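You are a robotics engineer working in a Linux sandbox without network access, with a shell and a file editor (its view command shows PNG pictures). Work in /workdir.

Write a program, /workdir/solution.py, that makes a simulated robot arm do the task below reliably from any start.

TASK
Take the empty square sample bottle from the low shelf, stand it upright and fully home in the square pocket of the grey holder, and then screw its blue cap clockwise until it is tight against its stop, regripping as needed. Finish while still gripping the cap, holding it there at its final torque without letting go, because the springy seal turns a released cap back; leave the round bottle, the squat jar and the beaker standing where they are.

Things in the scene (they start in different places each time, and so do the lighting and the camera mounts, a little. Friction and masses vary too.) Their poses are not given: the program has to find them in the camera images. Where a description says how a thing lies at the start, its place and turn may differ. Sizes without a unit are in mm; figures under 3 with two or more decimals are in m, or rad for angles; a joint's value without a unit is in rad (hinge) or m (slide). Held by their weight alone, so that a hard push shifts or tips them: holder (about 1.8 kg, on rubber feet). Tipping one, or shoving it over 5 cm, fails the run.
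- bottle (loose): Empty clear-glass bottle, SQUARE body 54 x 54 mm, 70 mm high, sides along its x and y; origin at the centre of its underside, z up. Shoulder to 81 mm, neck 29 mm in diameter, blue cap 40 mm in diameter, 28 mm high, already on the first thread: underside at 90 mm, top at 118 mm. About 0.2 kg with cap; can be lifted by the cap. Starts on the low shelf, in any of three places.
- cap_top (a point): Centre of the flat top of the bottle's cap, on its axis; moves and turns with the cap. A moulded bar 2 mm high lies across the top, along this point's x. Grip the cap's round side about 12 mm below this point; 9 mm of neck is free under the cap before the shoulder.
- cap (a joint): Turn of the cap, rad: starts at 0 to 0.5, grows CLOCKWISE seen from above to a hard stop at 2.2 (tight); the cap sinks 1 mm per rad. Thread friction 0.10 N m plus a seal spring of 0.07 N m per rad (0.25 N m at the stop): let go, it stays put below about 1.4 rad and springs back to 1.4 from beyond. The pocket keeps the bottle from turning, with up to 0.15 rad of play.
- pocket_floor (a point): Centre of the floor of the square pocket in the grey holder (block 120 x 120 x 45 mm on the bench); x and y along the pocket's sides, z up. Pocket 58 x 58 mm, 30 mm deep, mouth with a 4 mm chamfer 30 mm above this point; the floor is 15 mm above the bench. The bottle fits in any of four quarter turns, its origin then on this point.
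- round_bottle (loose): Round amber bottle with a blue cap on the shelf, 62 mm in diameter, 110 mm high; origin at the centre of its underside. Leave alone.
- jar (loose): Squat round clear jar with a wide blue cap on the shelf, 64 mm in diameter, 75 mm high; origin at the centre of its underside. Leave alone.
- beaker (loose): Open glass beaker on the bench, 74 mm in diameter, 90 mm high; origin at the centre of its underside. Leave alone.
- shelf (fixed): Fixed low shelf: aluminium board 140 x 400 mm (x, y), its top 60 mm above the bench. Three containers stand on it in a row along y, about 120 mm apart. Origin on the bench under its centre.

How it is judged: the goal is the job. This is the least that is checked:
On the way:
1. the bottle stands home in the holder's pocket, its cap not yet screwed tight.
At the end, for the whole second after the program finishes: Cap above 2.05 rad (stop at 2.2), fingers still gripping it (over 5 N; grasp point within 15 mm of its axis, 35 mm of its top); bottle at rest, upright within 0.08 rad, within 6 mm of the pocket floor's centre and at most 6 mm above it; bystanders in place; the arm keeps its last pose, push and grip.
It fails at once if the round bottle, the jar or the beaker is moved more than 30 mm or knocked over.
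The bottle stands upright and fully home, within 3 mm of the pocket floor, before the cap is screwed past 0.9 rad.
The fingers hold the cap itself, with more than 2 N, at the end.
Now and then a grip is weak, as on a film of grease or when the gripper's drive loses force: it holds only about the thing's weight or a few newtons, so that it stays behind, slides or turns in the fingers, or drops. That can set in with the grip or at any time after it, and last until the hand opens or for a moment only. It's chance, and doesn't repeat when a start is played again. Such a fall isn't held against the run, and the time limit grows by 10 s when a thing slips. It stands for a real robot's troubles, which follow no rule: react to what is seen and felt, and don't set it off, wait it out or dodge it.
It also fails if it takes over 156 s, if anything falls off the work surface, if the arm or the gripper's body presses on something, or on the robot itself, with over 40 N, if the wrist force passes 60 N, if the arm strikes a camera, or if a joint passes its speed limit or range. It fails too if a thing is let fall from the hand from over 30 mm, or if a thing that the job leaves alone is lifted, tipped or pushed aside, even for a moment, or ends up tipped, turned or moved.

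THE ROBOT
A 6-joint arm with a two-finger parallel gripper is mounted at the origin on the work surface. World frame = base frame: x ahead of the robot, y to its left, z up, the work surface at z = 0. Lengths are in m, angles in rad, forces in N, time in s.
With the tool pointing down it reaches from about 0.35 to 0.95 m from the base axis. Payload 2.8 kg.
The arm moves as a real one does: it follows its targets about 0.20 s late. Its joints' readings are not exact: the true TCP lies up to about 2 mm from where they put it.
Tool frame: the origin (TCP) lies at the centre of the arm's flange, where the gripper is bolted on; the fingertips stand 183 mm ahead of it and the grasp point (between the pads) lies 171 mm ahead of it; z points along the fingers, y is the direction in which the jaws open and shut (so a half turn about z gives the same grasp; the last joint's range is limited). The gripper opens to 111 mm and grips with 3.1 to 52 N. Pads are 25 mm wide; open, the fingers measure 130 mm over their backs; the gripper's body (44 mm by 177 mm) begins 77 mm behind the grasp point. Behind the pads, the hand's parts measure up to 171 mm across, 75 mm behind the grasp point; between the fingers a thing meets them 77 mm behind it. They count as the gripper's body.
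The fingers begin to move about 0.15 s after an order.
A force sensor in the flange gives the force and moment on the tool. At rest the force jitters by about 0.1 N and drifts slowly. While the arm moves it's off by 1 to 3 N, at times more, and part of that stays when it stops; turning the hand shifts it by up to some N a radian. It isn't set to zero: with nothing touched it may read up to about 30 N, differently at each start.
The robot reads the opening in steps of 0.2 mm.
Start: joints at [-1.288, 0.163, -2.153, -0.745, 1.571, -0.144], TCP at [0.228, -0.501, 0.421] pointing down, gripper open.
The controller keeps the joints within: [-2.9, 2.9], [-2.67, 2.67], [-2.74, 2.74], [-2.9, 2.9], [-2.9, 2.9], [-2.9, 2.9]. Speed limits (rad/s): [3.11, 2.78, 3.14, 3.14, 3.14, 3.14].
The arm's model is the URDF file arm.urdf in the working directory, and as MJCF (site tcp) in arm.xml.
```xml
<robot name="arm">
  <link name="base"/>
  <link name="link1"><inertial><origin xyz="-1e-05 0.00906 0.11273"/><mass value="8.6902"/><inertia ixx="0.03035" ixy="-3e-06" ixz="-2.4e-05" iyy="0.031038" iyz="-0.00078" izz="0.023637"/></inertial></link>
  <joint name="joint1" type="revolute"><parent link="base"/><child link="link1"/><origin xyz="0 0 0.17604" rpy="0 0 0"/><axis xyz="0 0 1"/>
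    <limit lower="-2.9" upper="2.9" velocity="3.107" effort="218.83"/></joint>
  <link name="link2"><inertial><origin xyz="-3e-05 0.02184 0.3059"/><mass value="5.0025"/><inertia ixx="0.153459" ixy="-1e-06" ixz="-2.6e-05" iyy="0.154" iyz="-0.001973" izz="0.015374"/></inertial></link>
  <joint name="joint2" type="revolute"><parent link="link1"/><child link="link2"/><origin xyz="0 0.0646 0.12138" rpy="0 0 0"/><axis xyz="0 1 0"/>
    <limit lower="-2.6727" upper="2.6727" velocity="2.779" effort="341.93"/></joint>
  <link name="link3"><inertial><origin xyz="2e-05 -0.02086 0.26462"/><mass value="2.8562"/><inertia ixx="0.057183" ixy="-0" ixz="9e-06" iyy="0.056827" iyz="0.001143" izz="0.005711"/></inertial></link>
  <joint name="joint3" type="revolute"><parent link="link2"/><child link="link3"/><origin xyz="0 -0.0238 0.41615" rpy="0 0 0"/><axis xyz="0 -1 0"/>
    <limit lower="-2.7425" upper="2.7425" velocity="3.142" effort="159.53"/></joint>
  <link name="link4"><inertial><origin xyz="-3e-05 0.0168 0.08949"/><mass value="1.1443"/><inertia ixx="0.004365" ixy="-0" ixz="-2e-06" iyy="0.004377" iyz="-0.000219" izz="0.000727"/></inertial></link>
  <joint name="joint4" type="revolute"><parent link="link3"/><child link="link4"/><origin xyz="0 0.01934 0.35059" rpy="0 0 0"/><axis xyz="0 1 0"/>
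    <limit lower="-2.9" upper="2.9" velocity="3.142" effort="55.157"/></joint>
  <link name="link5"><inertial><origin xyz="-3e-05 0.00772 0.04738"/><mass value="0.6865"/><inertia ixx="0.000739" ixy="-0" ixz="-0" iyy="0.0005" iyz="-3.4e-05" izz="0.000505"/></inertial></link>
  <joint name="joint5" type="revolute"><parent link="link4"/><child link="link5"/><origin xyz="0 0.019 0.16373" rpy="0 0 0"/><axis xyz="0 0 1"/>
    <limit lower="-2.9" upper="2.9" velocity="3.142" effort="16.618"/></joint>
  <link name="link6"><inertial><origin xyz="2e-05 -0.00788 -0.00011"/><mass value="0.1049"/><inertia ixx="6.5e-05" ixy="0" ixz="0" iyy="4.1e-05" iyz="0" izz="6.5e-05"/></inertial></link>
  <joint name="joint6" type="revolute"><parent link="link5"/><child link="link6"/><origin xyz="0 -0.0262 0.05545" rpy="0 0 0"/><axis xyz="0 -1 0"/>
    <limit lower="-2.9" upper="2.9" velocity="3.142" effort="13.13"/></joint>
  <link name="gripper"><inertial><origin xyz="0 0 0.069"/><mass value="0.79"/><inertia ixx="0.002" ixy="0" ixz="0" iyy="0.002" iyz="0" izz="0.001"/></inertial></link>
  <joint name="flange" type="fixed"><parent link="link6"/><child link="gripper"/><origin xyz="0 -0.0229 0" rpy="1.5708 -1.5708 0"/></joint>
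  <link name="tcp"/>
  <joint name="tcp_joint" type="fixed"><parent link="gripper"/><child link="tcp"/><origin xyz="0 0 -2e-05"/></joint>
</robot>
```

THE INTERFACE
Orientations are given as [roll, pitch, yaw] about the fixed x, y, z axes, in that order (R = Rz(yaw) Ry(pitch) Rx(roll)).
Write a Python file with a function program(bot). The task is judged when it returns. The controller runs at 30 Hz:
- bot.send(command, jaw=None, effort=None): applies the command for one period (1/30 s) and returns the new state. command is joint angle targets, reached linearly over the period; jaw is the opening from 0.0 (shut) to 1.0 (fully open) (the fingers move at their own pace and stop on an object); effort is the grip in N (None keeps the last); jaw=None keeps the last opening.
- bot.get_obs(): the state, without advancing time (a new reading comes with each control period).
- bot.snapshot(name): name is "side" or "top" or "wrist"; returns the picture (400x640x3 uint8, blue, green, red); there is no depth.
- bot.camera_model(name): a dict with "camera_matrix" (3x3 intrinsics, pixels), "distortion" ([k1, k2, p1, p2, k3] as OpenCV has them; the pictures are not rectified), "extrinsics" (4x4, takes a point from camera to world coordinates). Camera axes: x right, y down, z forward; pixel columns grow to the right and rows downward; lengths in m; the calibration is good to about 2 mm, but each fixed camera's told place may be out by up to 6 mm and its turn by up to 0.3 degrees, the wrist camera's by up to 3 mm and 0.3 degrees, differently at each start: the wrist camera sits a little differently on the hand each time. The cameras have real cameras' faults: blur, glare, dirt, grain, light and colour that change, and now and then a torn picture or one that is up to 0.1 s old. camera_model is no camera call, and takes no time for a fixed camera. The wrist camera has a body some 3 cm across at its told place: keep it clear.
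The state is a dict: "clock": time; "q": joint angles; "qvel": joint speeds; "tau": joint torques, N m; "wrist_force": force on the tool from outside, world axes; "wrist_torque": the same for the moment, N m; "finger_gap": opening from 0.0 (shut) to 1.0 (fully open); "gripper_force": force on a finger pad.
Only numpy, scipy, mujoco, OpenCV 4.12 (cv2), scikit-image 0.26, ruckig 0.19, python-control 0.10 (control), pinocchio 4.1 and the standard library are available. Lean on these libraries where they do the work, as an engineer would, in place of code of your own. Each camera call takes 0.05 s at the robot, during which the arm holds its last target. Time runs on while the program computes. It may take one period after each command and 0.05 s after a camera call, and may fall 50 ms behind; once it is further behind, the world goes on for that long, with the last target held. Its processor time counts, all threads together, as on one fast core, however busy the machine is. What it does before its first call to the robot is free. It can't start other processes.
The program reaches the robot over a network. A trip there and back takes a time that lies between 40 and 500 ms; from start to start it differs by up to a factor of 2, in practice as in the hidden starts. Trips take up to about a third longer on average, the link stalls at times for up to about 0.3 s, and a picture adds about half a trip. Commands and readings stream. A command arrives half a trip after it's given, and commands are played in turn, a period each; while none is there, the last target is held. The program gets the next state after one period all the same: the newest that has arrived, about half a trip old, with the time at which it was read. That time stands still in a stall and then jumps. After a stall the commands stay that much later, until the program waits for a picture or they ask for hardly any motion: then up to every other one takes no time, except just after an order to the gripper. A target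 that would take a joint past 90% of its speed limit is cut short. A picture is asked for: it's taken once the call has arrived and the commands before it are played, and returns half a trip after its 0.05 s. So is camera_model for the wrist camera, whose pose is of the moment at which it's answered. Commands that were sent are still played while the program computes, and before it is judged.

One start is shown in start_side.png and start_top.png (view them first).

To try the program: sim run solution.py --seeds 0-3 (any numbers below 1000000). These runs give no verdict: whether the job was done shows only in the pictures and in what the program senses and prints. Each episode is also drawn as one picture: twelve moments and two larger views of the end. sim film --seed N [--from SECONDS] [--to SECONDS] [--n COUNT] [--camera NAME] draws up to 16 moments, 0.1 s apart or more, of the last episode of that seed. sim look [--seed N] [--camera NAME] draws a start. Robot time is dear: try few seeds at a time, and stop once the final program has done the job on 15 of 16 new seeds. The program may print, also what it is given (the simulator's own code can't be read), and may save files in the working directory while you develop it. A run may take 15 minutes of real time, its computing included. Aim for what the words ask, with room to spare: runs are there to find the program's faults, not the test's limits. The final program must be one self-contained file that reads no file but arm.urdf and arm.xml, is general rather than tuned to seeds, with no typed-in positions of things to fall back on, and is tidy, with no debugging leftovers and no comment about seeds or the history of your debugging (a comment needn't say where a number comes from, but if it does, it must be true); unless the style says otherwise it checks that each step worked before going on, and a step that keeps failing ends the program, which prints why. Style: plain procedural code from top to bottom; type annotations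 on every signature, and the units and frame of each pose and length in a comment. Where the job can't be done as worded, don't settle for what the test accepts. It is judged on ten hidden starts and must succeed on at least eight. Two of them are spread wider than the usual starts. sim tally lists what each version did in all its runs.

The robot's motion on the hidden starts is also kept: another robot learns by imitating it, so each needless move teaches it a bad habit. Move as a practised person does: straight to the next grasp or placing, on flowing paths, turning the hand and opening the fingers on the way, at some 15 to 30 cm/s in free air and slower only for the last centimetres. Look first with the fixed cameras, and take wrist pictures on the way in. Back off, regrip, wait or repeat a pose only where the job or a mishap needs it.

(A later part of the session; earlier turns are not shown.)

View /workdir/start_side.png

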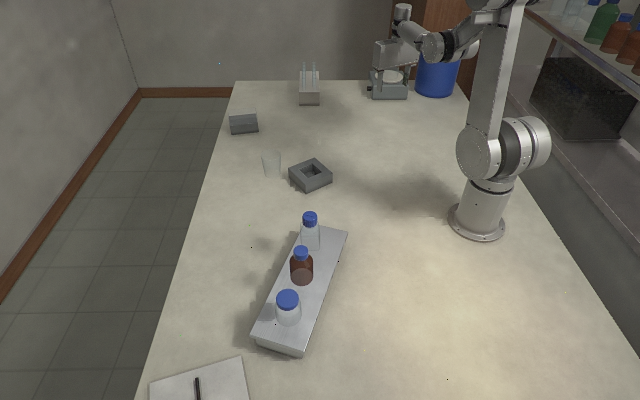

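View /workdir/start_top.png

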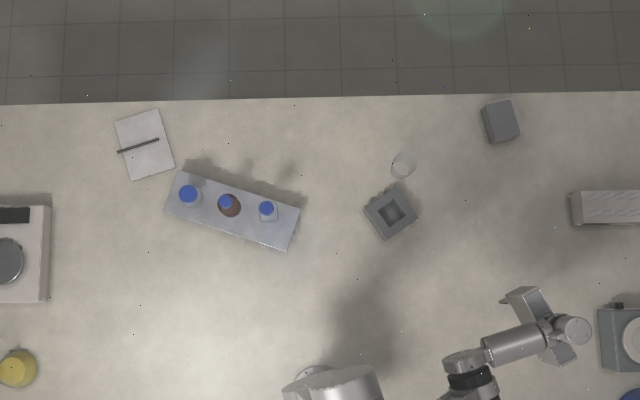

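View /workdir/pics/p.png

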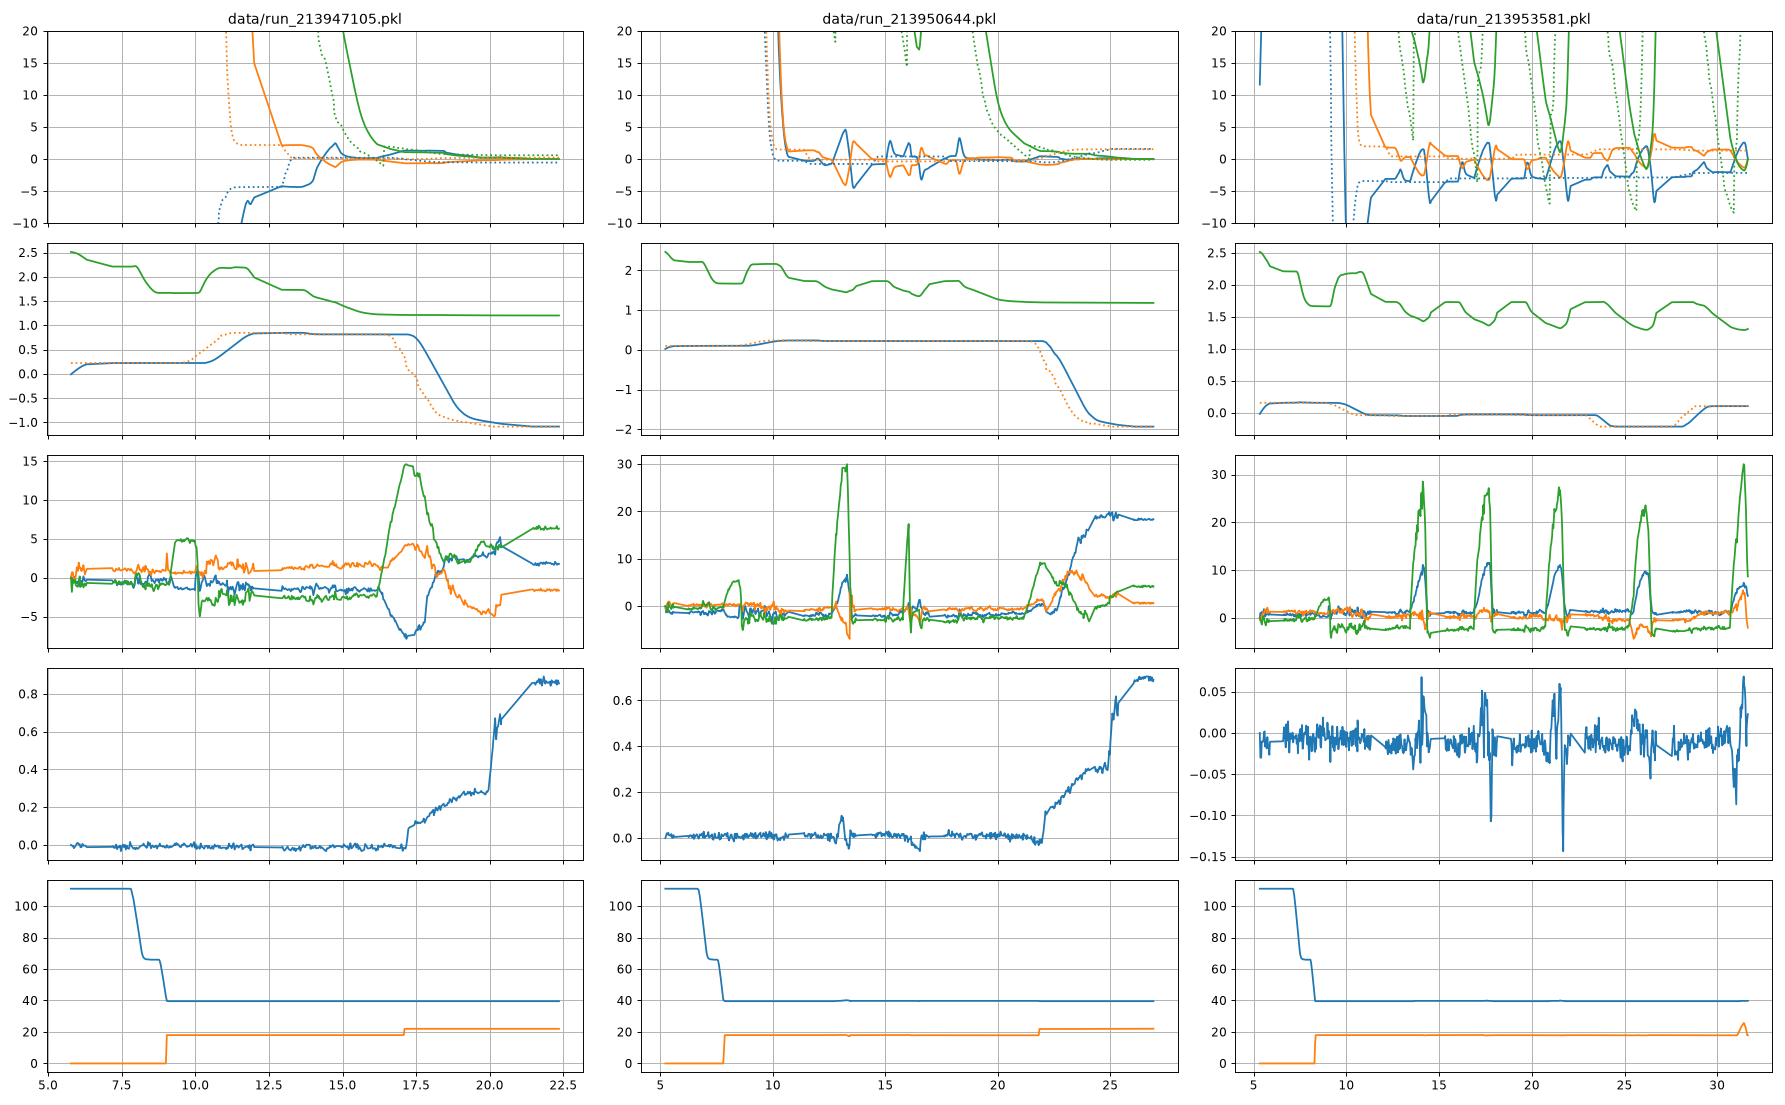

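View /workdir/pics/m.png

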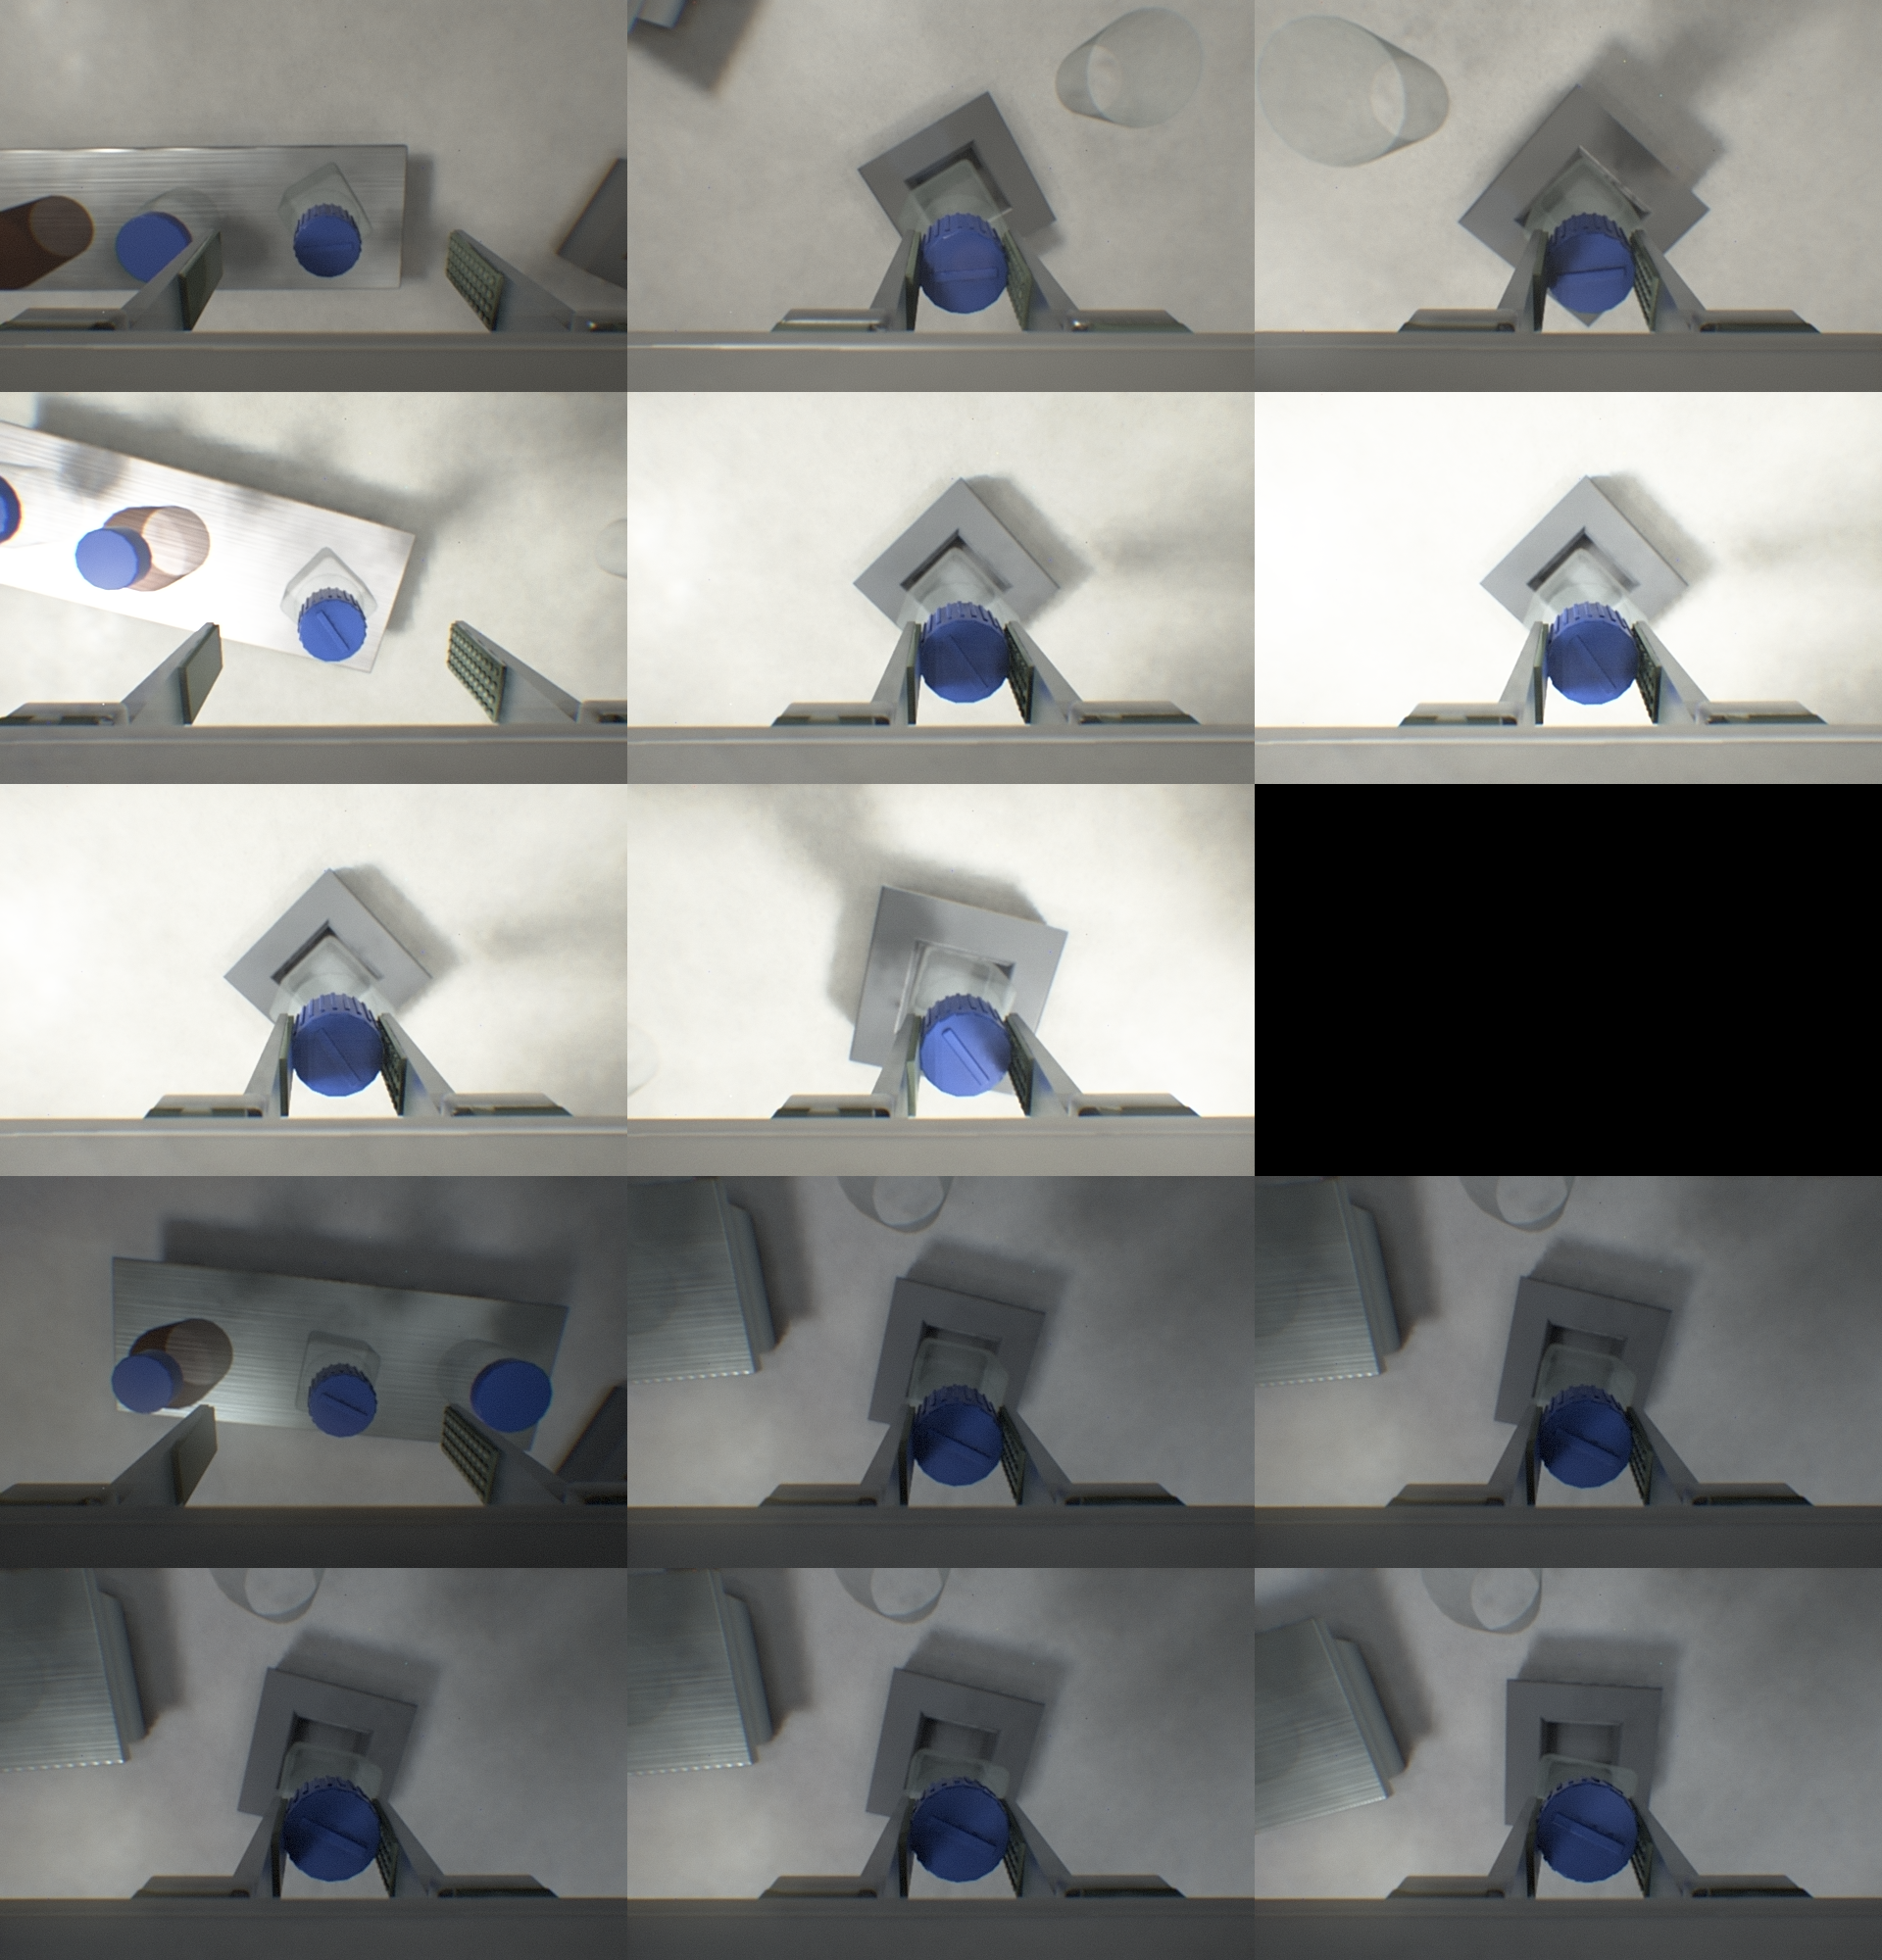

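```bash
cd /workdir; cat > dev/load.py <<'E'
import sys;sys.path.insert(0,'dev')
from head import *;import pickle,glob
import matplotlib.pyplot as plt
np.set_printoptions(precision=4,suppress=True,linewidth=200)
Q0=pickle.load(open(sorted(glob.glob('data/probe*'))[0],'rb'))['q']
def load(fn):
    D=pickle.load(open(fn,'rb'));M=np.linalg.inv(tool_frame(Q0))@D['wrist']['extrinsics'];V=[]
    top,side=[make_view(D[n],im) for n,im,_ in D['pics'][:2]];D['holder']=find_holder(top,side,[])[0]
    for n,im,st in D['pics']:
        if n!='wrist':continue
        T=tool_frame(st['q']);v=make_view({**D['wrist'],'extrinsics':T@M},im)
        if not V:M[:3,3]+=fit_mount(v,T,.111)[0];v['extrinsics']=T@M
        v.update(im=im,T=T,st=st,hand=hand_pose(st['q']));V.append(v)
    return D,V
E
cat > dev/t5.py <<'E'
from load import *
fs=sorted(glob.glob('data/run_*'))
f,ax=plt.subplots(2,2,figsize=(18,18))
for (i,k),a in zip(((0,1),(1,1),(1,3),(2,1)),ax.flat):
    D,V=load(fs[i]);v=V[k];h=fit_holder(v,D['holder'],.02)[0];c=at_height(v,fit_cap(v,v['hand'][:3],.03)[0],v['hand'][2]-.002)
    im=v['im'][...,::-1].astype(float);a.imshow(np.clip(im/np.percentile(im[100:300,240:440],97),0,1),interpolation='bicubic')
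    for e in [*square_edges(h[None],.06,.045)[0],*square_edges(h[None],.033,.045)[0]]:a.plot(*project(v,e).T,'r:',lw=1)
    p=np.r_[c[:2],h[2]][None]
    for e in [*square_edges(p,.027,c[2]-.104)[0],*square_edges(p,.027,c[2]-.034)[0]]:a.plot(*project(v,e).T,'y:',lw=1.3)
    a.plot(*project(v,cap_rims(c)).T,'g.',ms=2);a.contour(v['blue']>0.2,[.5],colors='w',linewidths=.5);a.set_xlim(220,460);a.set_ylim(330,80)
plt.tight_layout();plt.savefig('pics/m.png')
f,ax=plt.subplots(4,2,figsize=(18,13),sharex='col')
for i,a in zip((1,2),ax.T):
    D=pickle.load(open(fs[i],'rb'));L=D['log'][120:400];g=lambda k:np.array([l[1][k] for l in L]);t=g('clock');Q=g('q');C=np.array([l[0] for l in L]);A=np.array([hand_pose(q) for q in Q])
    r=np.hypot(A[:,0],A[:,1]);a[0].plot(t,(r-r[np.searchsorted(t,8)])*1e3,t,(r-r[np.searchsorted(t,11.8)])*1e3,t,[tool_frame(q)[0,2]*1e3 for q in Q]);a[0].set_ylim(-8,8);a[1].plot(t,A[:,2]);a[2].plot(t,g('tau')[:,:4]);a[3].plot(t,g('wrist_force')-g('wrist_force')[0],t,10*(g('wrist_torque')-g('wrist_torque')[0])[:,:2])
    for x in a:x.grid()
plt.tight_layout();plt.savefig('pics/p.png')
E
python3 dev/t5.py
```

View /workdir/pics/m.png

View /workdir/pics/p.png

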